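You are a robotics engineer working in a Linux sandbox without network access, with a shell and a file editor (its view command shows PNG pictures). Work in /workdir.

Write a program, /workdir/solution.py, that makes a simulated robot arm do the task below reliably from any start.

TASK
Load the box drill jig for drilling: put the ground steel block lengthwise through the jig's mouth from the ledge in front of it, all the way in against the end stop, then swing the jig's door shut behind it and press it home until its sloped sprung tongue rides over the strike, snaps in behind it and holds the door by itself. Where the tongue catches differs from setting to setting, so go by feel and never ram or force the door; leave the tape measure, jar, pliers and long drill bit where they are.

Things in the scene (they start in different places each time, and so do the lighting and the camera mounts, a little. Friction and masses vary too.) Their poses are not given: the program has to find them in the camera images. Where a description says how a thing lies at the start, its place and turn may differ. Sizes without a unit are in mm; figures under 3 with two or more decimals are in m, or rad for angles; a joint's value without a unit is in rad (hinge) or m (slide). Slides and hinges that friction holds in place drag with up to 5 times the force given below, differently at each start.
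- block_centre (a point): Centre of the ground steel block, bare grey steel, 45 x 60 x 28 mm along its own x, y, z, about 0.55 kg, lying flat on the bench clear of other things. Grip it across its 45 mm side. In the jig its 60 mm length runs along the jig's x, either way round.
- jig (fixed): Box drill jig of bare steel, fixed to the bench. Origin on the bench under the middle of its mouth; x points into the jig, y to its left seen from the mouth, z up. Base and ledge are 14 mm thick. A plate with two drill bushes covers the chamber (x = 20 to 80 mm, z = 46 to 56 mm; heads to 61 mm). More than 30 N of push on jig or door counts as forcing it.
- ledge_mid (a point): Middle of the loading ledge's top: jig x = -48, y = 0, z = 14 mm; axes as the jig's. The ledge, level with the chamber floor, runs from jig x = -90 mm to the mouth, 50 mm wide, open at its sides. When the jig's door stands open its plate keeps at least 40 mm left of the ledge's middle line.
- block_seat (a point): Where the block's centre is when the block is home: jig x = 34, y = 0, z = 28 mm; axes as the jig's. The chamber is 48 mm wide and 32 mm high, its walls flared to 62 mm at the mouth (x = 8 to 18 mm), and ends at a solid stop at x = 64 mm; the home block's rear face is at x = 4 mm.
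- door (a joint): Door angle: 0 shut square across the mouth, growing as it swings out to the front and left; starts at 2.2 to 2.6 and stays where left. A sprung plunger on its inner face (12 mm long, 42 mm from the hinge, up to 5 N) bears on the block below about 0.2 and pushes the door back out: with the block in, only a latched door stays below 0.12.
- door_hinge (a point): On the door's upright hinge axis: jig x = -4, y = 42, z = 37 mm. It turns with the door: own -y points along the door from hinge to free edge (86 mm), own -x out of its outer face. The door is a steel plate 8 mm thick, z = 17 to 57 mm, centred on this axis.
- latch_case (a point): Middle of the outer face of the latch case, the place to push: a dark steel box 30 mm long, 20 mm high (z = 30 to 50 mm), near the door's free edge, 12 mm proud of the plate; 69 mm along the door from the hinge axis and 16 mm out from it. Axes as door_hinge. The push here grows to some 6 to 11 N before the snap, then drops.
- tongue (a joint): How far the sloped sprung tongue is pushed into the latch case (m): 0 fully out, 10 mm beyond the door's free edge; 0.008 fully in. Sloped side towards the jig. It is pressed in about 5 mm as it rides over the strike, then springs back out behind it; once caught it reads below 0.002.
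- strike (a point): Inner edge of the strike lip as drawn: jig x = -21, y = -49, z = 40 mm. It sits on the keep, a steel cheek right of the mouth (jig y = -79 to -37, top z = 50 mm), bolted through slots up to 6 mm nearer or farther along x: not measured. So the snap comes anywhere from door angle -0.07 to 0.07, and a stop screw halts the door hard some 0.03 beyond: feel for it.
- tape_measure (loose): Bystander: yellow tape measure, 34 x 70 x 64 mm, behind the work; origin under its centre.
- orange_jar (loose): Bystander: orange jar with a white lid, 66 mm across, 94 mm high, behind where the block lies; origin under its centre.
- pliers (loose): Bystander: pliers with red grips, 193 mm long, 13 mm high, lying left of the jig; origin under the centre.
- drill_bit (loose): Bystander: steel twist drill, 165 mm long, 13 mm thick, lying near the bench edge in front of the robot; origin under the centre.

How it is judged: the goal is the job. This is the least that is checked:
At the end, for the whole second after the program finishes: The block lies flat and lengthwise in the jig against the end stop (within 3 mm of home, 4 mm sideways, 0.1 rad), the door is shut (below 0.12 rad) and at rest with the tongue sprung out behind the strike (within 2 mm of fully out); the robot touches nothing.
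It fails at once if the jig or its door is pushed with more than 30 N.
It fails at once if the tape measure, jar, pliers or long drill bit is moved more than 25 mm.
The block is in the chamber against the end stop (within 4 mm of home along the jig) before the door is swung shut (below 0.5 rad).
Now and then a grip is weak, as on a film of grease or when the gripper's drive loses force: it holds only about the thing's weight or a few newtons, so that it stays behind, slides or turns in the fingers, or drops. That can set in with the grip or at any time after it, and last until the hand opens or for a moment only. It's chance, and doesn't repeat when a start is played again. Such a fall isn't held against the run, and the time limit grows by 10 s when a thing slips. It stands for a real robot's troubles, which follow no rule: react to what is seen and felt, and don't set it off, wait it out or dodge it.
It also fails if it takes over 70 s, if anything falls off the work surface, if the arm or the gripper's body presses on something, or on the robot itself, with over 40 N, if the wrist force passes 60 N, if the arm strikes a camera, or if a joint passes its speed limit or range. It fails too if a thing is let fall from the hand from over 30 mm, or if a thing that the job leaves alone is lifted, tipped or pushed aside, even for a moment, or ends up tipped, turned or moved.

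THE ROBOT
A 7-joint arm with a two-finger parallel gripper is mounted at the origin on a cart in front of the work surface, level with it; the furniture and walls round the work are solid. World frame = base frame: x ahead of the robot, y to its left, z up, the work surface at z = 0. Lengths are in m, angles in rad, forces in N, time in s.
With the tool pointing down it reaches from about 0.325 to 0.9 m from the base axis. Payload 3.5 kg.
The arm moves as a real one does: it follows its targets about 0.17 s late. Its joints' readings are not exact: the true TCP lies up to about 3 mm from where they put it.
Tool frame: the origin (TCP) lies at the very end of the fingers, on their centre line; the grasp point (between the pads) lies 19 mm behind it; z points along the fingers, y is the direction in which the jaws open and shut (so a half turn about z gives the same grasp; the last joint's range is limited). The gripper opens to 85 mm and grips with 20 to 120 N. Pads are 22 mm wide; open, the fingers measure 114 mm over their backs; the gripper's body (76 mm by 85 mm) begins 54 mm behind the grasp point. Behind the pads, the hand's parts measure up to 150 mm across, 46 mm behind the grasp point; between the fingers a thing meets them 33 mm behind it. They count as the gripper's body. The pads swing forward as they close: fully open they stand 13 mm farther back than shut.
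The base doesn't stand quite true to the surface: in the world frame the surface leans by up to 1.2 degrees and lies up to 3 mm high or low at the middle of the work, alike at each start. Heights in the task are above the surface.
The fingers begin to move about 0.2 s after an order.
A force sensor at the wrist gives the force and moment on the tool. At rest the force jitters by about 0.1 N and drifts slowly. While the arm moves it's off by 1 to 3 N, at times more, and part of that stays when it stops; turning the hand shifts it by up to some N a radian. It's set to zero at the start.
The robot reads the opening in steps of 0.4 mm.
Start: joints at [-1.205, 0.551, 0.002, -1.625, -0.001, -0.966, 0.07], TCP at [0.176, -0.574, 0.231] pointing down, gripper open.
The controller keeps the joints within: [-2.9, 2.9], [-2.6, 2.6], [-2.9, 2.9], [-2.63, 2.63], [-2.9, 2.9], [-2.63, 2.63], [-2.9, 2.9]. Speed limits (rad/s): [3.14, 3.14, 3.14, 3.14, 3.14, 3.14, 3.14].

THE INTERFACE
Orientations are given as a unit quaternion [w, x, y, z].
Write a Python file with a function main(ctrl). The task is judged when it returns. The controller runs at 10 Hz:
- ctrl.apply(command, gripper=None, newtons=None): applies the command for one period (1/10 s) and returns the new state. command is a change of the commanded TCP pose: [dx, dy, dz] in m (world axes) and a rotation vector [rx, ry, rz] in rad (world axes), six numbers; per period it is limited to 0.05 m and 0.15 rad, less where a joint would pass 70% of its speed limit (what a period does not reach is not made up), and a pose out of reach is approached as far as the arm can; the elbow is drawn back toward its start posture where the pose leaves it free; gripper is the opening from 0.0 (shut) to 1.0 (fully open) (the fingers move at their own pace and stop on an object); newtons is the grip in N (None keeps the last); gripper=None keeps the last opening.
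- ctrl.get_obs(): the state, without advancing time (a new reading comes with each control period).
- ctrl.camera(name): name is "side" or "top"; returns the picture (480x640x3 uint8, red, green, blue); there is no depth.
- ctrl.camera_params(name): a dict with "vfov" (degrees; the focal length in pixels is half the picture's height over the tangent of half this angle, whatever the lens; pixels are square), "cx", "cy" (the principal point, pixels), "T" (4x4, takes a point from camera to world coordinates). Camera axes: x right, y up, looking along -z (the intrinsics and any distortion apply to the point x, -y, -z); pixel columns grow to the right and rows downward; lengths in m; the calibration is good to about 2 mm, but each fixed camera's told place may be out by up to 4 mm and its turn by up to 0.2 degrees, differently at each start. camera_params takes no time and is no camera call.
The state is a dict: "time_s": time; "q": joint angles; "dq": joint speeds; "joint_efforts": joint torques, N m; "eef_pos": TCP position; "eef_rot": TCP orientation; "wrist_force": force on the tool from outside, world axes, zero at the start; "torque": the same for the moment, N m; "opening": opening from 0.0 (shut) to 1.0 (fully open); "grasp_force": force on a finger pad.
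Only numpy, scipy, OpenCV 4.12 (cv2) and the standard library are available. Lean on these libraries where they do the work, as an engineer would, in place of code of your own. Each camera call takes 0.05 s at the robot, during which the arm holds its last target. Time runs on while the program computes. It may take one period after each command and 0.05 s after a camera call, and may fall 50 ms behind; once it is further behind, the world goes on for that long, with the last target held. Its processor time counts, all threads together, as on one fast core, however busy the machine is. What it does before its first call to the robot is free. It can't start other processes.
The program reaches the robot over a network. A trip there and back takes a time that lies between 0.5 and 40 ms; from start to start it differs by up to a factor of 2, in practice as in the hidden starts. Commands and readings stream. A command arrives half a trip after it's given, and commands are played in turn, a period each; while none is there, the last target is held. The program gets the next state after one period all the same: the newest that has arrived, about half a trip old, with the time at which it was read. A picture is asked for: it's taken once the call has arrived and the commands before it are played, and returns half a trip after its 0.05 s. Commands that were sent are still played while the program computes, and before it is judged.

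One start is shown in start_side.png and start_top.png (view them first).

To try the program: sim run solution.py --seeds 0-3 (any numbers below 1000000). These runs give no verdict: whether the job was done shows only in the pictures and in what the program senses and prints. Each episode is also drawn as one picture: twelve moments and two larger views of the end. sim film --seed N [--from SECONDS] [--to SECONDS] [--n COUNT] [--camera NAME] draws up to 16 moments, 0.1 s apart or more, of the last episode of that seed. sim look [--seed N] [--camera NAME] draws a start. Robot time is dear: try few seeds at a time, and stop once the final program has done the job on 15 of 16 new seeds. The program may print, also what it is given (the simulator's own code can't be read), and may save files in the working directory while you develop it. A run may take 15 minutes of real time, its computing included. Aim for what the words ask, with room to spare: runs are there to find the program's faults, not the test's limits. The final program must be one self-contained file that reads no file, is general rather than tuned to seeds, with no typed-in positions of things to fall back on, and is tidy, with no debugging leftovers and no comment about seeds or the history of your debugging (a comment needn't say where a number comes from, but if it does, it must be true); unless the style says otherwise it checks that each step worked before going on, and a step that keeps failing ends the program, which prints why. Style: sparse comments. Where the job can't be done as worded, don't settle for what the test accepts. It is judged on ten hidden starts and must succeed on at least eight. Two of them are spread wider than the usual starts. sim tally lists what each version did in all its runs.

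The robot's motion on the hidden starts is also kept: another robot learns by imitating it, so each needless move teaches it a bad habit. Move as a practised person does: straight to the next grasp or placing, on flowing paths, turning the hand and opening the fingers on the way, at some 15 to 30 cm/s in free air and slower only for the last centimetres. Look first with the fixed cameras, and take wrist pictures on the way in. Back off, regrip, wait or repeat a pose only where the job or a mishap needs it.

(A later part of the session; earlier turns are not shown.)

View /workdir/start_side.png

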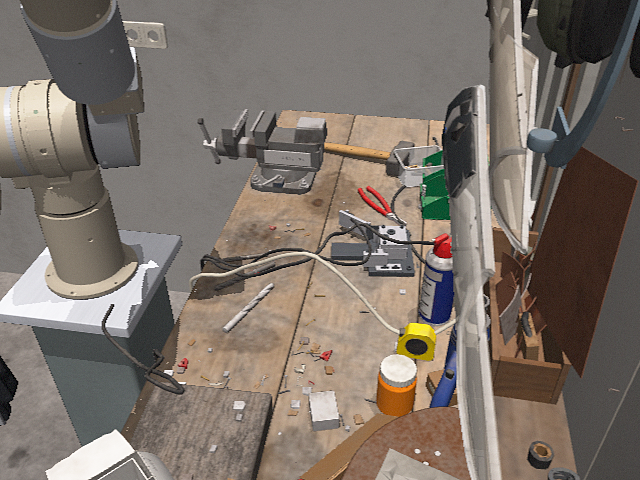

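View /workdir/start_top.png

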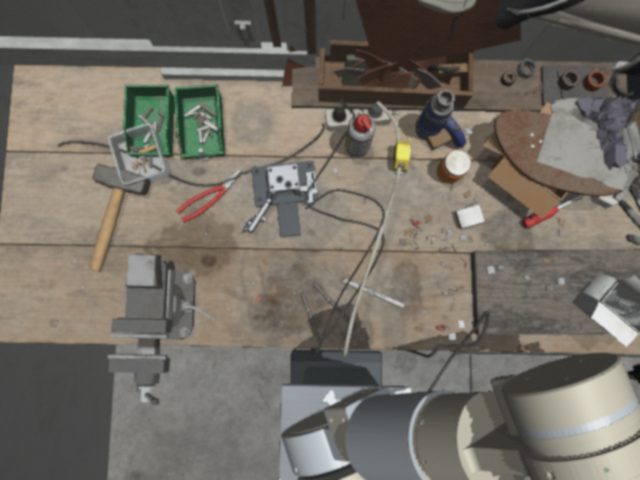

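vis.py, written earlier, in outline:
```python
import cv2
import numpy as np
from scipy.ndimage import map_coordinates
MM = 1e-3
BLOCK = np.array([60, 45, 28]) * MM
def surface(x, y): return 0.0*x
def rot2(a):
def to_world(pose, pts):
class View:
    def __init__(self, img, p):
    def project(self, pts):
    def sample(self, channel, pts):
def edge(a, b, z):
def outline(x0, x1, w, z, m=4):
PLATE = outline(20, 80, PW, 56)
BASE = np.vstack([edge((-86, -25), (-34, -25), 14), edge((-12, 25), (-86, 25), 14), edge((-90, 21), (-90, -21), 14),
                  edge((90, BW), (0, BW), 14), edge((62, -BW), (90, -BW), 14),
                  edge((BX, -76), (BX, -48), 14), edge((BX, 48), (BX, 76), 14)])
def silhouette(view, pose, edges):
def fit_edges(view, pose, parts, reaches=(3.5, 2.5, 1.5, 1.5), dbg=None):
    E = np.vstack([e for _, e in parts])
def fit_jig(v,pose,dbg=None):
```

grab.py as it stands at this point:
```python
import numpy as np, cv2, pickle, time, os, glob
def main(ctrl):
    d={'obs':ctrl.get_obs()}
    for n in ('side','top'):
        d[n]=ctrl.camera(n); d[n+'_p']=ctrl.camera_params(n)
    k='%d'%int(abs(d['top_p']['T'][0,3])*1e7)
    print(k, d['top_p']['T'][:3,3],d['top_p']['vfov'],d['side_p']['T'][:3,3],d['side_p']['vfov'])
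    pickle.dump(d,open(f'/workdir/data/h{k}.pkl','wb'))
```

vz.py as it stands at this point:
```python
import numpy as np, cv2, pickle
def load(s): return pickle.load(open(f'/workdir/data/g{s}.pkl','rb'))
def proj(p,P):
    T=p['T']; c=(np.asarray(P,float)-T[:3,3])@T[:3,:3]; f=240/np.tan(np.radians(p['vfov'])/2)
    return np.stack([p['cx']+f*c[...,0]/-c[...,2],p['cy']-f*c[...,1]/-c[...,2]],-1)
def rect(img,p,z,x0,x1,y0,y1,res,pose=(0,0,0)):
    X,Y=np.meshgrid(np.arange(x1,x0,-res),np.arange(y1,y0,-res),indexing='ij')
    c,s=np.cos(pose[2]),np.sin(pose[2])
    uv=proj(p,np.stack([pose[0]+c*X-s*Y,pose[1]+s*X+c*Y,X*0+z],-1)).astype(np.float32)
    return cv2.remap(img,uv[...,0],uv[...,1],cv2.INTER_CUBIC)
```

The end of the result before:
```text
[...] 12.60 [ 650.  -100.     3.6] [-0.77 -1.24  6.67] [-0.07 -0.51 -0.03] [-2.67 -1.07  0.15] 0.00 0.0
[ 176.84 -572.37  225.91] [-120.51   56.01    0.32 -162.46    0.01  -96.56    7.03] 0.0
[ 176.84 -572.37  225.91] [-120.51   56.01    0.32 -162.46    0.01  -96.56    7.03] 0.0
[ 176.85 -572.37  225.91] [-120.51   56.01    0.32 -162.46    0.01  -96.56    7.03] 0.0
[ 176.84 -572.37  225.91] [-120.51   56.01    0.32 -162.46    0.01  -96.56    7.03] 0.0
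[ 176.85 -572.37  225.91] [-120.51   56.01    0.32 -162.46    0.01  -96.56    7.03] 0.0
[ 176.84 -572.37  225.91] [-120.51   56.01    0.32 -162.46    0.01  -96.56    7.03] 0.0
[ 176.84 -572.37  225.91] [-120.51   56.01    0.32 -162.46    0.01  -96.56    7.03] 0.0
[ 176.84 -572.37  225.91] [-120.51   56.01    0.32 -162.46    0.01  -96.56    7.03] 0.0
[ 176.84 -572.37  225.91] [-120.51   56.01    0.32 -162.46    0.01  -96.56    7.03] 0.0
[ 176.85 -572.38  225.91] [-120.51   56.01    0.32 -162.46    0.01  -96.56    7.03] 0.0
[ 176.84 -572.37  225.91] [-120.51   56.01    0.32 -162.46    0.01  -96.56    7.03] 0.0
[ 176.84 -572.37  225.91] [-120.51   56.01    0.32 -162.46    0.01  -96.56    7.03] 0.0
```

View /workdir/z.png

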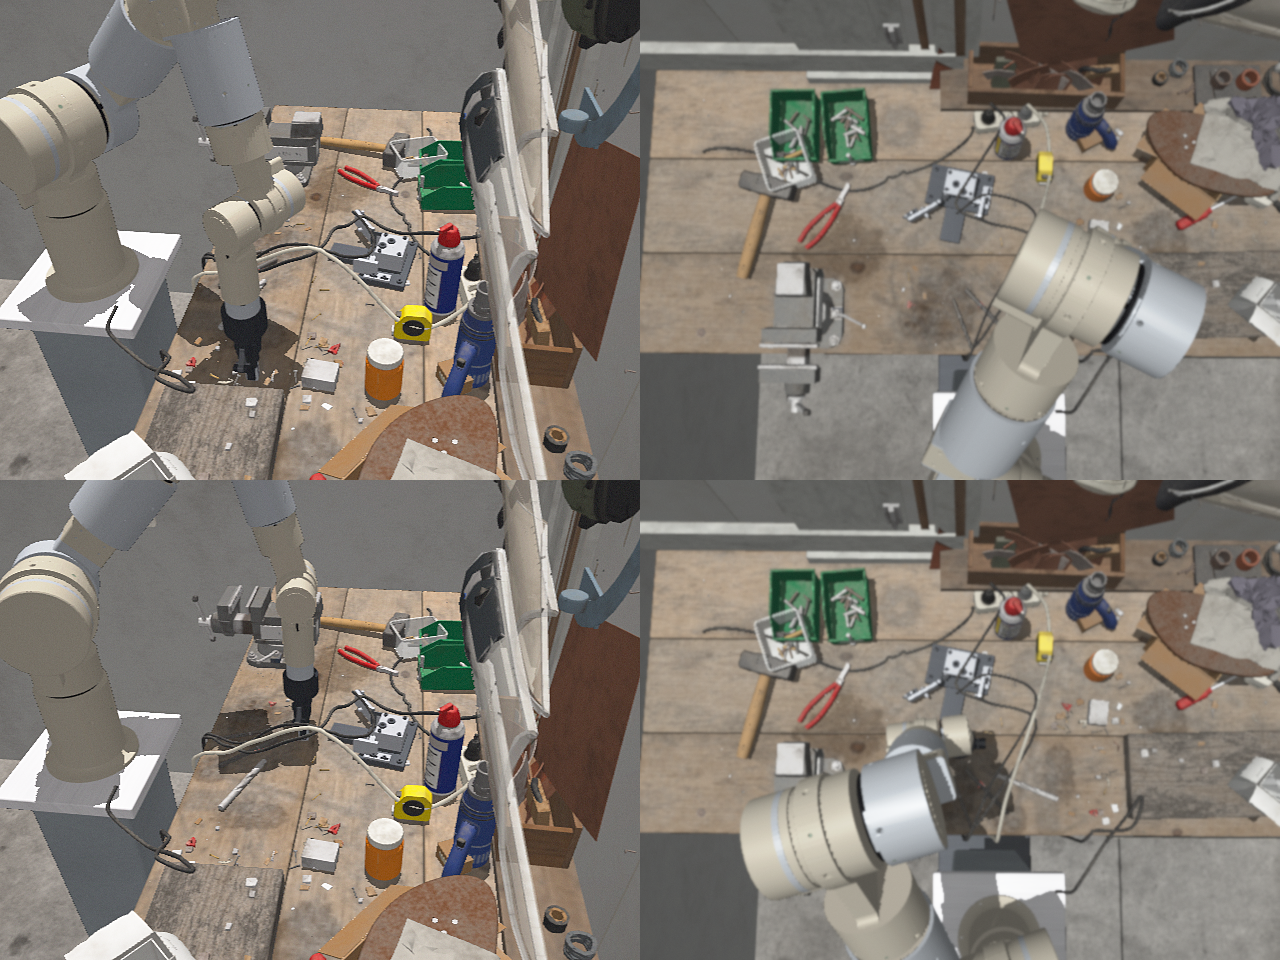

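```bash
cd /workdir; cat > c3.py <<'E'
from vis import *
from vz import load
for s in range(12):
    d=load(s);v=View(d['top'],d['top_p'])
    b=find_block(v);pb,q=fit_edges(v,b[1:],[(v.bright,outline(-30,30,22.5,28))])
    res=.002
    X,Y=np.meshgrid(np.arange(0.5,0.85,res),np.arange(-0.4,0.0,res),indexing='ij')
    B=v.sample(v.bright,np.dstack([X,Y,X*0+0.089]))
    u,w=np.meshgrid(np.arange(-22,23)*res,np.arange(-22,23)*res);r=np.hypot(u,w);m=r<.033;o=(r<.042)&~m
    S=cv2.filter2D(B,-1,(m/m.sum()-o/o.sum()).astype(np.float32));i,j=np.unravel_index(S.argmax(),S.shape)
    rel=(np.array([X[i,j],Y[i,j]])-pb[:2])@rot2(pb[2])
    print(s,X[i,j].round(3),Y[i,j].round(3),S.max().round(2),(rel*1e3).round())
E
python3 c3.py; for s in $(seq 20 43); do sim look --seed $s --camera top; done | awk '{print $2}' > looks.txt; python3 -c "
import cv2,numpy as np
L=[cv2.imread(f.strip())[110:340,190:520] for f in open('looks.txt')]
cv2.imwrite('z.png',np.vstack([np.hstack(L[k:k+6]) for k in range(0,24,6)]))"
```

View /workdir/z.png

```text
0 0.654 -0.246 0.87 [111.   9.]
1 0.674 -0.242 0.88 [   4. -165.]
2 0.686 -0.204 1.0 [  2. -89.]
3 0.696 -0.246 0.95 [ 232. -189.]
4 0.688 -0.254 1.04 [-117. -133.]
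5 0.646 -0.204 0.99 [ 97. -96.]
6 0.692 -0.268 0.91 [  42. -177.]
7 0.688 -0.242 0.92 [ -59. -252.]
8 0.682 -0.22 0.96 [179. -78.]
9 0.694 -0.23 1.11 [-171. -178.]
10 0.658 -0.272 0.98 [181. -53.]
11 0.662 -0.25 1.12 [  57. -245.]
```

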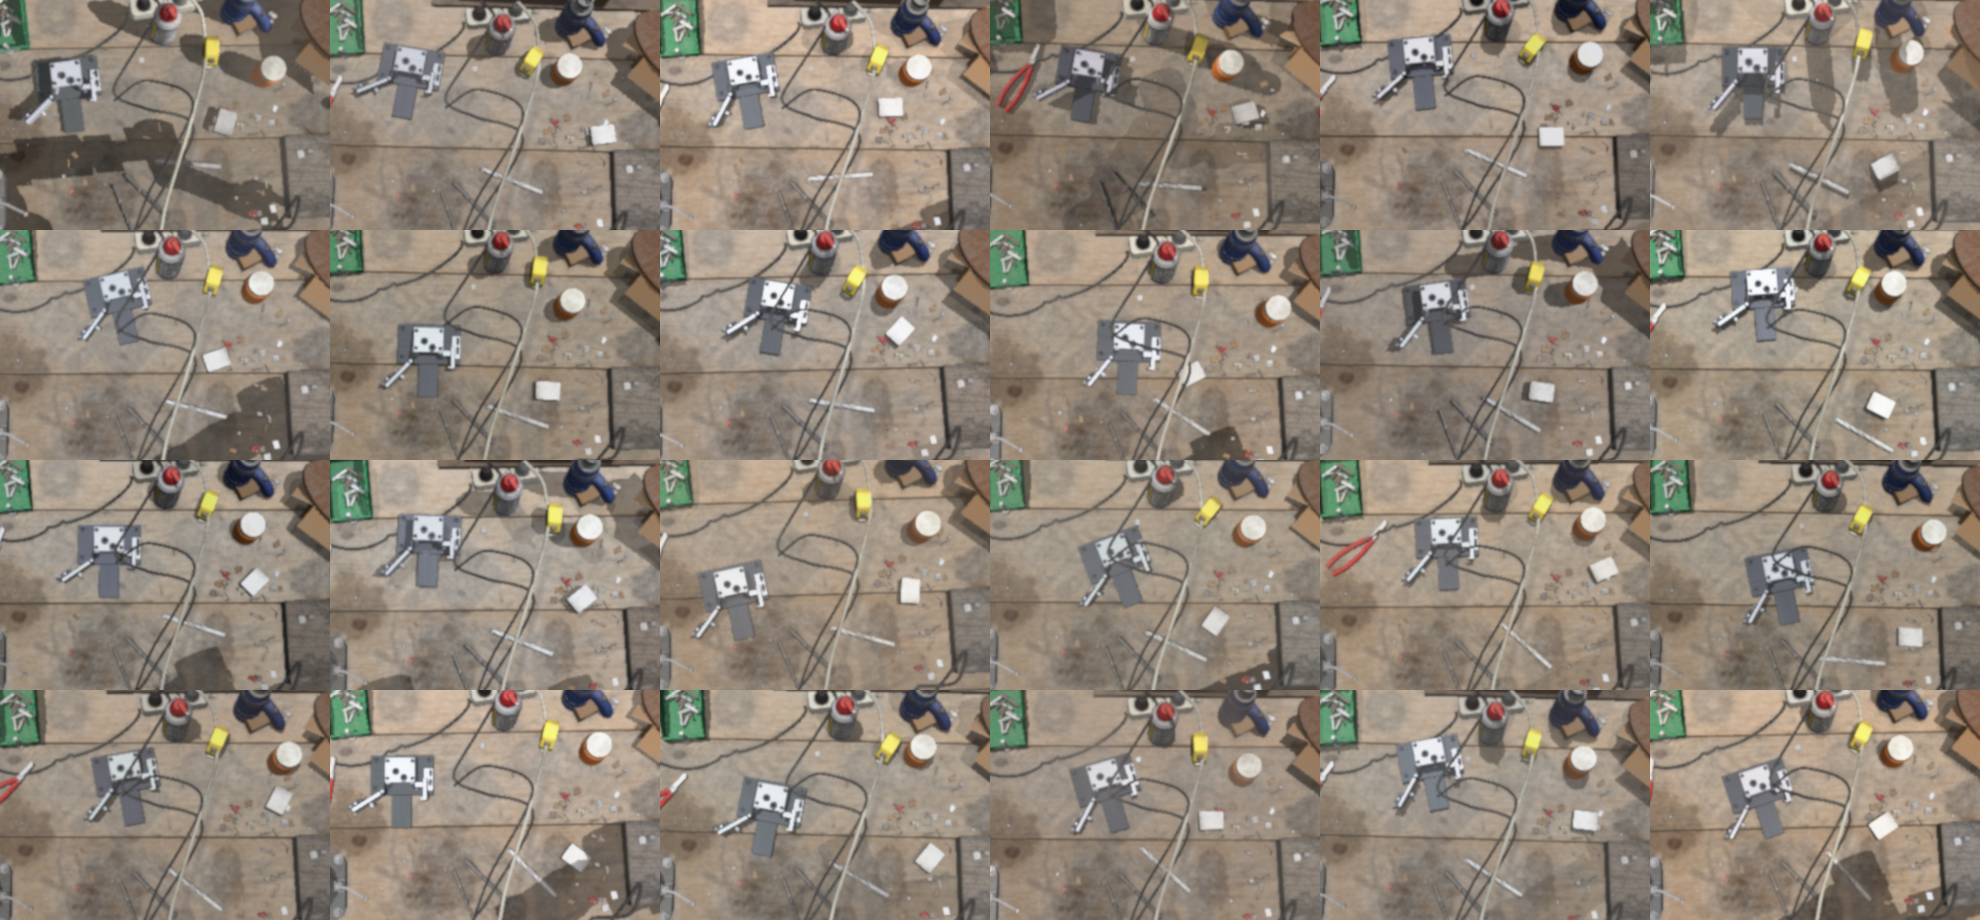

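```bash
cd /workdir; sim run grab.py --seeds 20,22,23,25,28,29,39 > g.log; python3 - <<'E'
import re,os
t=open('/workdir/g.log').read()
for s,k in re.findall(r'seed (\d+):.*?printed:\s+(\d+)',t,re.S): os.rename(f'/workdir/data/h{k}.pkl',f'/workdir/data/g{s}.pkl')
E
tail -3 g.log; ls data
cat > solution.py <<'E'
"""Load the box drill jig: set the block on the ledge, push it home, swing the door shut and latch it.

Everything is worked in the bench frame (z = height above the bench). A pose is (x, y, yaw).
"""
from collections import namedtuple

import cv2
import numpy as np
from scipy.ndimage import gaussian_filter1d
from scipy.spatial.transform import Rotation

MM = 1e-3
DT = 0.1

# How the robot's base stands to the bench, and the arm's target at the start (world frame).
BENCH_TILT = Rotation.from_rotvec([0.0138, 0.006, 0.0])
BENCH_ORIGIN = np.array([0.0, 0.0, 1.0]) * MM
START_TCP = np.array([0.176, -0.574, 0.231])

HINGE = np.array([-4.0, 42.0]) * MM
LEDGE_X, LEDGE_Z = -48 * MM, 14 * MM
GRIP_Z = 4 * MM      # TCP above the block's underside
CARRY_Z = 52 * MM
PAD_HALF = 11 * MM


class Failure(Exception):
    pass


def rot2(a):
    return np.array([[np.cos(a), -np.sin(a)], [np.sin(a), np.cos(a)]])


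def from_frame(pose, pts):
    pts = np.array(pts, float)
    pts[..., :2] = pts[..., :2] @ rot2(pose[2]).T + pose[:2]
    return pts


def into_frame(pose, pts):
    pts = np.array(pts, float)
    pts[..., :2] = (pts[..., :2] - pose[:2]) @ rot2(pose[2])
    return pts


def nearest_half_turn(yaw, to):
    return to + (yaw - to + np.pi / 2) % np.pi - np.pi / 2


# ---------------------------------------------------------------- vision

class View:
    """One picture, with the camera's pose in the bench frame."""

    def __init__(self, ctrl, name):
        img, p = ctrl.camera(name).astype(np.float32), ctrl.camera_params(name)
        T = np.array(p["T"])
        self.R = BENCH_TILT.inv().as_matrix() @ T[:3, :3]
        self.eye = BENCH_TILT.inv().apply(T[:3, 3] - BENCH_ORIGIN)
        self.centre = np.array([p["cx"], p["cy"]])
        self.f = img.shape[0] / 2 / np.tan(np.radians(p["vfov"]) / 2)
        red, green, blue = cv2.split(img)
        warmth = (red - blue) / (red + blue + 1)
        self.bright = blue / 100
        self.steel = np.clip(1 - warmth / 0.14, -0.3, 1.3)
        self.orange = ((warmth > 0.55) & (green > 0.25 * red) & (green < 0.7 * red)).astype(np.float32)

    def project(self, pts):
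        c = (pts - self.eye) @ self.R
        return self.centre + self.f * c[..., :2] * [1, -1] / -c[..., 2:]

    def sample(self, channel, pts):
        return read_pixels(channel, self.project(pts))


def read_pixels(channel, uv):
    uv = uv.astype(np.float32)
    return cv2.remap(channel, uv[..., 0], uv[..., 1], cv2.INTER_LINEAR, borderMode=cv2.BORDER_REPLICATE)


def level_grid(xs, ys, z, step):
    x, y = np.meshgrid(np.arange(*xs, step), np.arange(*ys, step), indexing="ij")
    return np.dstack([x, y, np.full_like(x, z)])


def turned_cells(half, step, yaw):
    """Coordinates (mm) of a square template's cells in a frame turned by yaw."""
    k = np.arange(-half, half + 1) * step / MM
    return np.moveaxis(np.dstack(np.meshgrid(k, k, indexing="ij")) @ rot2(yaw), -1, 0)


def contrast_kernel(inside, around):
    ring = around & ~inside
    return (inside / inside.sum() - ring / ring.sum()).astype(np.float32)


def edge(a, b, z):
    """Points (x, y, z, outward normal) along an edge given in mm, with the inside on its left."""
    a, b = np.array(a, float), np.array(b, float)
    length = np.linalg.norm(b - a)
    n = int(length / 2.5)
    t = (b - a) / length
    return np.c_[np.linspace(a, b, n) * MM, np.full(n, z * MM), np.tile([t[1], -t[0]], (n, 1))]


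def outline(x0, x1, half, z, inset=4):
    return np.vstack([edge((x0 + inset, -half), (x1 - inset, -half), z),
                      edge((x1, inset - half), (x1, half - inset), z),
                      edge((x1 - inset, half), (x0 + inset, half), z),
                      edge((x0, half - inset), (x0, inset - half), z)])


PLATE_EDGES = outline(20, 80, 37.5, 56)
BASE_EDGES = np.vstack([edge((-86, -25), (-34, -25), 14), edge((-12, 25), (-86, 25), 14),
                        edge((-90, 21), (-90, -21), 14), edge((90, 79.5), (0, 79.5), 14),
                        edge((62, -79.5), (90, -79.5), 14), edge((94, -76), (94, -48), 14),
                        edge((94, 48), (94, 76), 14)])


def edge_pixels(view, pose, edges):
    uv = view.project(from_frame(pose, edges[:, :3]))
    along = np.c_[-edges[:, 4], edges[:, 3], np.zeros(len(edges))] * MM
    t = view.project(from_frame(pose, edges[:, :3] + along)) - uv
    return uv, np.c_[t[:, 1], -t[:, 0]] / -np.linalg.norm(t, axis=1)[:, None]


def slide_edges(view, pose, parts, span):
    """Shift the pose to where the model's edges have the most contrast."""
    shifts = level_grid((-span, span + MM), (-span, span + MM), 0, 2 * MM).reshape(-1, 3)
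    origin = np.r_[pose[:2], parts[0][1][0, 2]]
    pixels = (view.project(origin + shifts) - view.project(origin))[:, None]
    score = 0
    for channel, edges in parts:
        uv, n = edge_pixels(view, pose, edges)
        drop = read_pixels(channel, uv - 1.3 * n + pixels) - read_pixels(channel, uv + 1.3 * n + pixels)
        score = score + np.tanh(drop / 0.4).sum(1)
    return pose + shifts[np.argmax(score)]


def fit_edges(view, pose, parts, span):
    """Fit a pose to (channel, edges) parts, each higher inside. Returns it and the share of edges found."""
    pose = slide_edges(view, np.array(pose, float), parts, span)
    edges = np.vstack([e for _, e in parts])
    cuts = np.cumsum([len(e) for _, e in parts])[:-1]
    for reach in (2.5, 2.0, 1.5, 1.5):
        uv, n = edge_pixels(view, pose, edges)
        s = np.arange(-reach - 1, reach + 1.01, 0.25)
        lines = np.split(uv[:, None] + s[:, None] * n[:, None], cuts)
        profile = np.vstack([read_pixels(channel, line) for (channel, _), line in zip(parts, lines)])
        drop = gaussian_filter1d(profile[:, :-8] - profile[:, 8:], 1.5, axis=1, mode="nearest")
        peak = drop.argmax(1)
        k = np.clip(peak, 1, drop.shape[1] - 2)
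        a, b, c = (drop[np.arange(len(k)), k + j] for j in (-1, 0, 1))
        miss = s[4 + k] + 0.125 * (a - c) / np.minimum(a - 2 * b + c, -1e-6) * (k == peak)
        seen = (k == peak) * np.clip((b - 0.06) / 0.12, 0, 1)
        J = np.stack([((view.project(from_frame(pose + d, edges[:, :3])) - uv) * n).sum(1) / 1e-4
                      for d in np.eye(3) * 1e-4], 1)
        step = np.zeros(3)
        for _ in range(5):
            w = seen / (1 + ((miss - J @ step) / (0.3 * reach)) ** 2)
            step = np.linalg.solve(J.T @ (J * w[:, None]) + np.diag([1e4, 1e4, 1]), J.T @ (w * miss))
        pose += step
    return pose, float(np.mean(seen * (abs(miss - J @ step) < 0.8)))


def fuse(top_fit, side_fit, good):
    """Weighted mean of the two cameras' fits, leaving out one that is poor or far off."""
    (a, qa), (b, qb) = top_fit, side_fit
    if min(qa, qb) < good or np.any(abs(b - a) > [14 * MM, 16 * MM, 0.06]):
        return b if qa < good <= qb else a
    return a + (b - a) * [0.5, 0.4, 0.4]


def fit_jig(view, pose, span):
    eye = into_frame(pose, view.eye)
    base = BASE_EDGES.copy()
    base[((eye[:2] - base[:, :2]) * base[:, 3:]).sum(1) > 0, 2] = 0  # a side in view ends at the bench
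    hidden = np.zeros(len(base), bool)
    for z in (26 * MM, 36 * MM, 46 * MM, 56 * MM):
        ray = base[:, :2] + (eye[:2] - base[:, :2]) * (z - base[:, 2:3]) / (eye[2] - base[:, 2:3])
        hidden |= np.all(abs(ray - [45 * MM, 0]) < [40 * MM, 42 * MM], axis=1)
    return fit_edges(view, pose, [(view.bright, PLATE_EDGES), (view.steel, base[~hidden])], span)


def jig_kernels(yaw, step):
    x, y = turned_cells(32, step, yaw)

    def box(x0, x1, half):
        return (x > x0) & (x < x1) & (abs(y) < half)

    return (contrast_kernel(box(-6, 94, 80) | box(-90, 0, 25), box(-18, 106, 92) | box(-102, 0, 37)),
            contrast_kernel(box(20, 80, 38), box(10, 90, 50)))


def block_kernel(yaw, step):
    x, y = turned_cells(16, step, yaw)
    return contrast_kernel((abs(x) < 30) & (abs(y) < 22.5), (abs(x) < 38) & (abs(y) < 30.5))


JIG_STEP, BLOCK_STEP = 4 * MM, 3 * MM
JIG_KERNELS = [(yaw, *jig_kernels(yaw, JIG_STEP)) for yaw in np.radians(np.arange(-56, 57, 4))]
BLOCK_KERNELS = [(yaw, block_kernel(yaw, BLOCK_STEP)) for yaw in np.radians(np.arange(0, 180, 12))]


def find_jig(top, side):
    """The jig's pose and its door's angle."""
    grid = level_grid((0.33, 0.85), (-0.15, 0.5), LEDGE_Z, JIG_STEP)
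    steel = np.clip(top.sample(top.steel, grid), 0, 1)
    bright = top.sample(top.bright, grid + [0, 0, 42 * MM])
    score = np.array([cv2.filter2D(steel, -1, base) + cv2.filter2D(bright, -1, plate)
                      for _, base, plate in JIG_KERNELS])
    k, i, j = np.unravel_index(score.argmax(), score.shape)
    from_top = fit_jig(top, np.r_[grid[i, j, :2], JIG_KERNELS[k][0]], 4 * MM)
    if from_top[1] < 0.45:
        raise Failure("the jig was not found")
    from_side = fit_jig(side, from_top[0], 14 * MM)
    return fuse(from_top, from_side, 0.5), door_angle(top, from_top[0], np.arange(1.9, 2.9, 0.01))


def door_point(angle, along, out):
    """Jig x, y of a point `along` the door from its hinge and `out` on its outer side."""
    s, c = np.sin(angle), np.cos(angle)
    return HINGE + np.stack(np.broadcast_arrays(-along * s - out * c, -along * c + out * s), -1)


def door_angle(view, jig, angles):
    def strip(out):
        xy = door_point(angles[:, None], np.arange(15, 82, 2) * MM, out)
        return view.sample(view.bright, from_frame(jig, np.dstack([xy, np.full(xy.shape[:2], 57 * MM)])))

    ridge = strip(0.0) - np.maximum(strip(9 * MM), strip(-9 * MM))
    return angles[np.tanh(ridge / 0.5).mean(1).argmax()]


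def find_block(top, side, jig):
    """The block's pose and the height it rests at (the bench or the ledge), or None."""
    grid = level_grid((0.28, 0.78), (-0.45, 0.42), 28 * MM, BLOCK_STEP)
    maps = []
    for view in (top, side):
        shine = np.log(view.sample(view.bright, grid) + 0.5)
        maps.append(np.array([cv2.filter2D(shine, -1, kernel) for _, kernel in BLOCK_KERNELS]))
    score = maps[0] + np.array([cv2.dilate(m, np.ones((5, 7))) for m in maps[1]])
    local = into_frame(jig, grid)
    score[:, (abs(local[..., 0] - 55 * MM) < 55 * MM) & (abs(local[..., 1]) < 80 * MM)] = 0
    on_ledge = (abs(local[..., 0] + 45 * MM) < 45 * MM) & (abs(local[..., 1]) < 25 * MM)
    best, best_quality = None, 1.15
    for _ in range(6):
        k, i, j = np.unravel_index(score.argmax(), score.shape)
        score[:, max(i - 8, 0):i + 9, max(j - 8, 0):j + 9] = 0
        floor = LEDGE_Z * on_ledge[i, j]
        edges = outline(-30, 30, 22.5, 28 + floor / MM)
        from_top = fit_edges(top, np.r_[grid[i, j, :2], BLOCK_KERNELS[k][0]], [(top.bright, edges)], 6 * MM)
        from_side = fit_edges(side, from_top[0], [(side.bright, edges)], 14 * MM)
        if from_top[1] + from_side[1] > best_quality:
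            best, best_quality = (fuse(from_top, from_side, 0.65), floor), from_top[1] + from_side[1]
    return best


def find_jar(top, side):
    step = 3 * MM
    grid = level_grid((0.45, 0.85), (-0.45, 0.05), 94 * MM, step)
    r = np.hypot(*turned_cells(15, step, 0.0))
    lid = cv2.filter2D(top.sample(top.bright, grid), -1, contrast_kernel(r < 33, r < 42))
    score = lid * cv2.blur(side.sample(side.orange, grid - [0, 0, 70 * MM]), (7, 7))
    return grid[np.unravel_index(score.argmax(), score.shape)]
E
cat > c4.py <<'E'
import solution as S, numpy as np, time, cv2, glob, re
from vz import load
np.set_printoptions(precision=1,suppress=True,linewidth=200)
class C:
    def __init__(s,d): s.d=d
    def camera(s,n): return s.d[n]
    def camera_params(s,n): return s.d[n+'_p']
cv2.setNumThreads(1)
F=S.fuse;k=[1e3,1e3,57.3]
def fuse(a,b,g): print('   ',a[0]*k,(b[0]-a[0])*k,'%.2f %.2f'%(a[1],b[1]),end='');return F(a,b,g)
S.fuse=fuse
for s in sorted(int(re.findall(r'\d+',f)[0]) for f in glob.glob('data/g*.pkl')):
    t=time.process_time();c=C(load(s));top,side=S.View(c,'top'),S.View(c,'side');print(s,end='')
    jig,door=S.find_jig(top,side);t1=time.process_time();b=S.find_block(top,side,jig);jar=S.find_jar(top,side)
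    print(' door %.2f'%door,S.into_frame(b[0],jar)[:2]*1e3,'%.2f %.2f'%(t1-t,time.process_time()-t))
E
python3 c4.py
```

```text
  printed:
    3708309 [0.370831   0.05099055 1.37767558] 47.37451003683152 [ 0.67273996 -0.96148765  0.87478397] 43.270042424378126
7 run
g0.pkl
g1.pkl
g10.pkl
g11.pkl
g2.pkl
g20.pkl
g22.pkl
g23.pkl
g25.pkl
g28.pkl
g29.pkl
g3.pkl
g39.pkl
g4.pkl
g5.pkl
g6.pkl
g7.pkl
g8.pkl
g9.pkl
probe.pkl
0    [608.6 106.5 -11.1] [-4.2  0.5  0.4] 0.94 0.81    [ 543.5 -243.6   -6.3] [-3.4 -0.2  0.2] 1.00 0.97 door 2.42 [111.5  12.8] 0.17 0.37
1    [600.9 171.8  21.1] [ 5.5 -9.7  0.3] 0.91 0.73    [ 525.6 -171.8   63.4] [ 5.9 -9.4 -0.2] 1.00 1.00 door 2.41 [   4.1 -158.4] 0.17 0.37
2    [648.7 152.8  -8.2] [-2.7  3.7  0.5] 0.90 0.84    [ 599.5 -188.6   78.5] [-1.1  1.8  0.5] 1.00 1.00 door 2.31 [  1.4 -89.5] 0.17 0.37
3    [613.6 195.7   8.9] [ 2.1 -2.5 -0.7] 0.89 0.74    [ 398.7 -213.6   32.9] [ 3.4  0.2 -0.2] 0.97 1.00 door 2.50 [ 230.8 -187.7] 0.16 0.36
4    [607.5 105.7  -8.8] [ 2.7 -3.4  0.5] 0.87 0.89    [ 562.4 -130.4   87. ] [ 3.8 -5.1  0.4] 1.00 1.00 door 2.55 [-113.2 -131.4] 0.17 0.37
5    [599.  144.4  -1.4] [-1.   2.2  0.3] 0.83 0.76    [ 525.4 -142.2   17.5] [-0.1 -0.9  1. ] 1.00 1.00 door 2.24 [ 95.  -95.1] 0.16 0.36
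6    [660.6 142.2   4.5] [2.9 2.7 0.2] 0.93 0.74    [ 565.  -138.5   31.1] [ 2.7  2.9 -0.6] 1.00 0.97 door 2.35 [  42.2 -176.3] 0.17 0.36
7    [491.3 229.   -3.6] [-4.3 -1.6  0.2] 0.93 0.89    [ 443.7 -157.6   84. ] [-3.6 -1.6  0.9] 1.00 1.00 door 2.51 [ -57.7 -249. ] 0.16 0.35
8    [570.4 287.2  15.4] [ 2.  -7.4  0.1] 0.85 0.92    [ 487.7 -203.6   18.5] [ 2.5 -5.8  0. ] 1.00 1.00 door 2.23 [180.8 -74.3] 0.16 0.36
9    [599.5 121.3  15.1] [-9.8  0.2  0.6] 0.90 0.85    [ 457.7 -158.   116.8] [-8.  -1.9  0.1] 1.00 0.99 door 2.21 [-171.2 -184.8] 0.16 0.35
10    [523.9 134.   -6.5] [-2.1  4.7  0.3] 0.93 0.80    [ 476.4 -223.     1.1] [-1.4  1.8 -0.6] 1.00 0.99 door 2.36 [180.6 -50.4] 0.14 0.31
11    [544.5 271.2 -10.8] [5.4 4.  0.7] 0.93 0.85    [ 432.3 -147.5   53. ] [6.9 1.4 0.1] 1.00 0.99 door 2.58 [  55.2 -243. ] 0.16 0.29
20    [598.4 214.4   6.5] [ 2.  -3.8  0.4] 0.88 0.70    [ 523.2 -174.5  162.3] [ 2.5 -2.7 -0.6] 1.00 0.97 door 2.40 [-144.6   65. ] 0.11 0.24
22    [624.3 193.8  10.9] [-2.7  2.7  0.4] 0.88 0.90    [ 589.  -167.2   91.8] [-0.9  1.2  1. ] 1.00 1.00 door 2.21 [-52.6 -87.5] 0.11 0.24
23    [616.1 151.2  -7.9] [-4.2  2.3  0.5] 0.89 0.87    [ 556.6 -252.4  105.3] [-2.1  0.1  1.4] 0.99 0.97 door 2.47 [  18.3 -123.2] 0.11 0.25
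25    [619.5 139.    1.5] [4.  6.6 0.1] 0.88 0.75    [ 413.8 -193.2  118.1] [2.9 5.  0.2] 1.00 1.00 door 2.24 [-173.9 -215.2] 0.11 0.24
28    [618.3 102.4 -10.1] [-1.2 -6.5  0.1] 0.87 0.80    [ 575.5 -206.2  135.5] [-0.6 -6.   0. ] 1.00 0.99 door 2.40 [-48.9 -84. ] 0.10 0.23
29    [531.2  67.7  -2.2] [ 2.9  0.8 -0.3] 0.87 0.74    [491.6 -87.2 117.9] [ 2.7 -1.1 -1.5] 0.68 1.00 door 2.19 [-247.8  -43.3] 0.11 0.25
39    [573.5 239.2  -0.4] [ 1.3 -0.5 -0.3] 0.80 0.86    [ 401.6 -191.    52. ] [ 1.5 -0.6  0.1] 0.96 0.96 door 2.58 [ 125.6 -240.2] 0.11 0.24
```

```bash
cd /workdir; cp solution.py part_vision.py; cat > part_motion.py <<'E'


# ---------------------------------------------------------------- motion

class Arm:
    """Steers the TCP through targets (x, y, z, yaw, roll); the jaws open across the yaw direction."""

    def __init__(self, ctrl):
        self.ctrl = ctrl
        self.obs = ctrl.get_obs()
        heading = Rotation.from_quat(self.obs["eef_rot"], scalar_first=True).apply([1, 0, 0])
        yaw = np.arctan2(heading[1], heading[0])
        self.sent = START_TCP, Rotation.from_euler("xz", [np.pi, yaw])
        self.start = np.r_[BENCH_TILT.inv().apply(START_TCP - BENCH_ORIGIN), yaw, 0.0]
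        self.target = self.start.copy()
        self.jaws, self.bias = 85 * MM, np.zeros(3)

    @property
    def pos(self):
        return BENCH_TILT.inv().apply(self.obs["eef_pos"] - BENCH_ORIGIN)

    @property
    def force(self):
        return BENCH_TILT.inv().apply(self.obs["wrist_force"]) - self.bias

    @property
    def gap(self):
        return self.obs["opening"] * 85 * MM

    def tare(self):
        self.bias = self.bias + self.force

    def step(self, target):
        self.target = np.array(target, float)
        pos = BENCH_TILT.apply(self.target[:3]) + BENCH_ORIGIN
        rot = BENCH_TILT * Rotation.from_euler("xz", [np.pi + self.target[4], self.target[3]])
        command = np.r_[pos - self.sent[0], (rot * self.sent[1].inv()).as_rotvec()]
        self.obs = self.ctrl.apply(command, gripper=self.jaws / (85 * MM), newtons=GRIP_N)
        self.sent = pos, rot

    def wait(self, periods, until=lambda: False):
        for _ in range(periods):
            self.step(self.target)
            if until():
                return True
        return False

    def path(self, legs, blend=0.3):
        """Targets, one a period, along (target, speed) legs with corners and speed changes blended."""
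        points, times = [self.target], [0.0]
        for target, speed in legs:
            d = np.subtract(target, points[-1])
            times.append(times[-1] + max(np.linalg.norm(d[:3]) / speed, np.linalg.norm(d[3:]) / TURN_RATE, 1e-3))
            points.append(np.array(target, float))
        t = np.arange(DT, times[-1] + blend + DT / 2, DT)[:, None] - np.linspace(0, blend, 15)
        targets = np.stack([np.interp(t, times, column).mean(1) for column in np.transpose(points)], 1)
        targets[-1] = points[-1]
        return targets

    def move(self, legs, until=lambda: False, blend=0.3):
        """Follow the legs; True if `until` cut the move short."""
        for target in self.path(legs, blend):
            self.step(target)
            if until():
                return True
        return False


def at(pose, x, y, z, yaw, roll=0.0):
    return np.r_[from_frame(pose, [x, y, z]), yaw, roll]


def shifted(target, dz):
    return target + [0, 0, dz, 0, 0]


# ---------------------------------------------------------------- the job

def holding(arm):
    return 41 * MM < arm.gap < 50 * MM


def pick(arm, block, floor, jar, jig):
    """Come down on the block and grip it across its width."""
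    bearing = np.arctan2(block[1], block[0])
    yaw = nearest_half_turn(block[2], (bearing + jig[2]) / 2)
    block = np.r_[block[:2], yaw]
    along, across = into_frame(block, jar)[:2]
    # With the jar in the knuckles' way, come down leaning away from it and draw the block clear.
    beside = max(abs(along) - 16 * MM, 0.0)
    needed = 66 * MM + np.sqrt(max((42 * MM) ** 2 - beside ** 2, 0.0)) if beside < 42 * MM else 0.0
    draw = max(needed - abs(across), 0.0)
    arm.jaws = 72 * MM if abs(across) > needed + 6 * MM else 64 * MM
    roll = np.sign(across) * min(draw / (55 * MM), 0.4)
    z = floor + GRIP_Z
    low = at(block, 0, 0, z + 38 * MM * abs(np.sin(roll)), yaw, roll)
    above = np.r_[low[:2], 0.125, low[3:]]
    legs = [(above, 0.3), (shifted(low, 40 * MM), 0.2), (low, 0.09)]
    if draw > 0:
        legs.append((at(block, 0, -np.sign(across) * draw, z, yaw), 0.04))
    arm.move(legs)
    arm.tare()
    arm.jaws = 0.0
    arm.wait(12, lambda: arm.obs["grasp_force"] > 0.6 * GRIP_N)
    return holding(arm)


def carry(arm, jig):
    yaw = nearest_half_turn(jig[2], arm.target[3])
    lifted = np.r_[arm.target[:2], CARRY_Z, arm.target[3:]]
    legs = [(lifted, 0.15)]
    x, y = into_frame(jig, lifted[:3])[:2]
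    if y < -0.13 and x > -0.08:
        legs.append((at(jig, -72 * MM, -85 * MM, CARRY_Z, yaw), 0.25))
    legs.append((at(jig, LEDGE_X, 0, CARRY_Z - 10 * MM, yaw), 0.2))
    return not arm.move(legs, lambda: not holding(arm))


def set_down(arm, jig):
    arm.wait(2)
    arm.ctrl.camera("side"); arm.ctrl.camera("top")
    seat = at(jig, LEDGE_X, 0, LEDGE_Z + GRIP_Z, arm.target[3])
    arm.tare()
    arm.move([(shifted(seat, 3 * MM), 0.08), (shifted(seat, -6 * MM), 0.006)],
             lambda: arm.force[2] > 3.5 and arm.pos[2] < seat[2] + 8 * MM)
    print("touch", (arm.pos - seat[:3]) / MM, arm.force)
    arm.ctrl.camera("side") if False else None
    arm.jaws = 56 * MM
    arm.step(shifted(arm.target, 1 * MM))
    arm.wait(8, lambda: arm.gap > 49 * MM)


def push_home(arm, jig):
    yaw, z = arm.target[3], arm.target[2] + 4 * MM
    y = into_frame(jig, arm.target[:3])[1]
    x = LEDGE_X - 30 * MM - PAD_HALF - 8 * MM
    for target in arm.path([(at(jig, x, y, z, yaw), 0.14)], 0.2):
        if into_frame(jig, target[:3])[0] < x + 6 * MM:
            arm.jaws = 0.0
        arm.step(target)
    arm.wait(8, lambda: arm.gap < 25 * MM)
    arm.tare()
    while True:
        front = x + PAD_HALF + 60 * MM
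        speed = np.interp(front / MM, [-8, 4, 22, 28, 48, 56], [60, 20, 20, 45, 45, 8]) * MM
        f = arm.force[:2] @ rot2(jig[2])
        if -f[0] > 10 or front > 80 * MM:
            break
        x += speed * DT
        arm.step(at(jig, x, y, z, yaw))
    stop = into_frame(jig, arm.pos)[0] + PAD_HALF + 60 * MM
    print("stop", stop / MM, f)
    return np.r_[from_frame(jig, [stop - 64 * MM, 0]), jig[2]]


def finger_on_door(jig, angle, yaw, z=36 * MM, back=0.0):
    out = 16 * MM + PAD_HALF * abs(np.cos(angle)) + 8 * MM * abs(np.sin(angle)) + back
    return at(jig, *door_point(angle, 68 * MM, out), z, yaw)


def shut_door(arm, jig, angle):
    yaw = arm.target[3]
    behind = finger_on_door(jig, angle, yaw, back=14 * MM)
    y = into_frame(jig, arm.target[:3])[1]
    legs = [(at(jig, -24 * MM, y, 40 * MM, yaw), 0.12), (at(jig, -36 * MM, 22 * MM, 78 * MM, yaw), 0.2),
            (shifted(behind, 42 * MM), 0.22), (behind, 0.14), (finger_on_door(jig, angle - 0.1, yaw), 0.08)]
    for a in np.linspace(angle - 0.2, 0.2, 24):
        legs.append((finger_on_door(jig, a, yaw), np.interp(a, [0.2, 0.8], [0.03, 0.14])))
    arm.move(legs)
    arm.tare()
    a = 0.2
    while a > -0.18:
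        a -= 0.008 * DT / (68 * MM)
        arm.step(finger_on_door(jig, a, yaw))
        if -(arm.force[:2] @ rot2(jig[2]))[0] > 14:
            break
    for _ in range(10):
        a += 0.012 * DT / (68 * MM)
        arm.step(finger_on_door(jig, a, yaw))
    arm.move([(at(jig, -70 * MM, -25 * MM, 90 * MM, yaw), 0.15)])
    arm.wait(2)
    arm.ctrl.camera("side"); arm.ctrl.camera("top")


def main(ctrl):
    top, side = View(ctrl, "top"), View(ctrl, "side")
    arm = Arm(ctrl)
    jig, angle = find_jig(top, side)
    block, floor = find_block(top, side, jig)
    jar = find_jar(top, side)
    NOTE["jig"] = jig
    if not pick(arm, block, floor, jar, jig) or not carry(arm, jig):
        print("lost"); arm.wait(5); ctrl.camera("side"); return
    set_down(arm, jig)
    jig = push_home(arm, jig)
    shut_door(arm, jig, angle)
E
sed -i 's/^PAD_HALF = 11 \* MM/PAD_HALF = 11 * MM\nGRIP_N = 60.0\nTURN_RATE = 1.1/' part_vision.py
cat > wrap.py <<'E'

NOTE = {}
import pickle, sys, traceback
_main = main
class Spy:
    def __init__(s, c): s.c=c; s.L=[]; s.I=[]
    def get_obs(s): return s.c.get_obs()
    def camera_params(s,n): return s.c.camera_params(n)
    def camera(s,n):
        i=s.c.camera(n); s.I.append((n,i,s.c.camera_params(n),len(s.L),s.c.get_obs())); return i
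    def apply(s,cmd,gripper=None,newtons=None):
        f=sys._getframe(1); tgt=f.f_locals['self'].target.copy(); names=[]
        while f and f.f_code.co_name!='main': names.append(f.f_code.co_name); f=f.f_back
        names=[n for n in names if n not in('step','move','wait')]
        if 'HOOK' in globals(): gripper=HOOK(s,names,tgt,gripper)
        o=s.c.apply(cmd,gripper=gripper,newtons=newtons); s.L.append((names[0] if names else '',tgt,gripper,o)); return o
_fj=find_jig
def find_jig(a,b):
    r=_fj(a,b); r=(r[0]+globals().get('JIGERR',0),r[1]); NOTE.setdefault('jig',r[0]); return r
def main(ctrl):
    s=Spy(ctrl)
    try: _main(s)
    except Exception: print(traceback.format_exc())
    k='%d'%int(abs(ctrl.camera_params('top')['T'][0,3])*1e7); print('KEY',k)
    pickle.dump((s.L,s.I,NOTE),open(f'/workdir/data/k{k}.pkl','wb'))
E
cat > go.sh <<'E'
cd /workdir; cat part_vision.py part_motion.py > solution.py; cat solution.py wrap.py $2 > dev.py
sim run dev.py --seeds $1 > g.log; grep -v -e KEY -e 'printed:' g.log
python3 - <<'P'
import re,os
t=open('/workdir/g.log').read()
for s,k in re.findall(r'seed (\d+): .*?KEY (\d+)',t,re.S): os.rename(f'/workdir/data/k{k}.pkl',f'/workdir/data/r{s}.pkl')
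P
E
cat > show.py <<'E'
import sys,pickle,numpy as np,solution as S
np.set_printoptions(precision=1,suppress=True,linewidth=200,floatmode='fixed')
L,I,N=pickle.load(open(f'data/r{sys.argv[1]}.pkl','rb'));jig=N['jig']
for n,t,g,o in L:
    if len(sys.argv)>2 and n not in sys.argv[2:]: continue
    p=S.BENCH_TILT.inv().apply(o['eef_pos']-S.BENCH_ORIGIN)
    print('%5.2f %-9s'%(o['time_s'],n[:9]),S.into_frame(jig,t[:3])*1e3,S.into_frame(jig,p)*1e3,'F',np.r_[o['wrist_force'][:2]@S.rot2(jig[2]),o['wrist_force'][2]],'g %.0f %.1f %.0f'%(g*85,o['opening']*85,o['grasp_force']))
E
bash go.sh 2; python3 show.py 2
```

```text
seed 2: stopped at 14.35 s: the arm or the gripper's body pressed on something with over 40 N (arm upper2 on bench_vice_c4) (14.35 s, 0.17 s of it while the program computed)
  peaks (forces smoothed over 0.04 s; joint_speed as a share of its limit): {'wrist_N': 13.81, 'joint_speed': 0.67}
    touch [0.18693112 0.43256279 0.14449426] [-0.55801592 -0.48680556  4.74699068]
    stop 61.49437731342809 [-10.92390377   0.4745055 ]
seed 2 drawn, picture: /workdir/pics/film_21_2.png
1 run
Traceback (most recent call last):
  File "/workdir/show.py", line 3, in <module>
    L,I,N=pickle.load(open(f'data/r{sys.argv[1]}.pkl','rb'));jig=N['jig']
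                      ~~~~^^^^^^^^^^^^^^^^^^^^^^^^^^^^^^^^^
FileNotFoundError: [Errno 2] No such file or directory: 'data/r2.pkl'
```

View /workdir/pics/film_21_2.png

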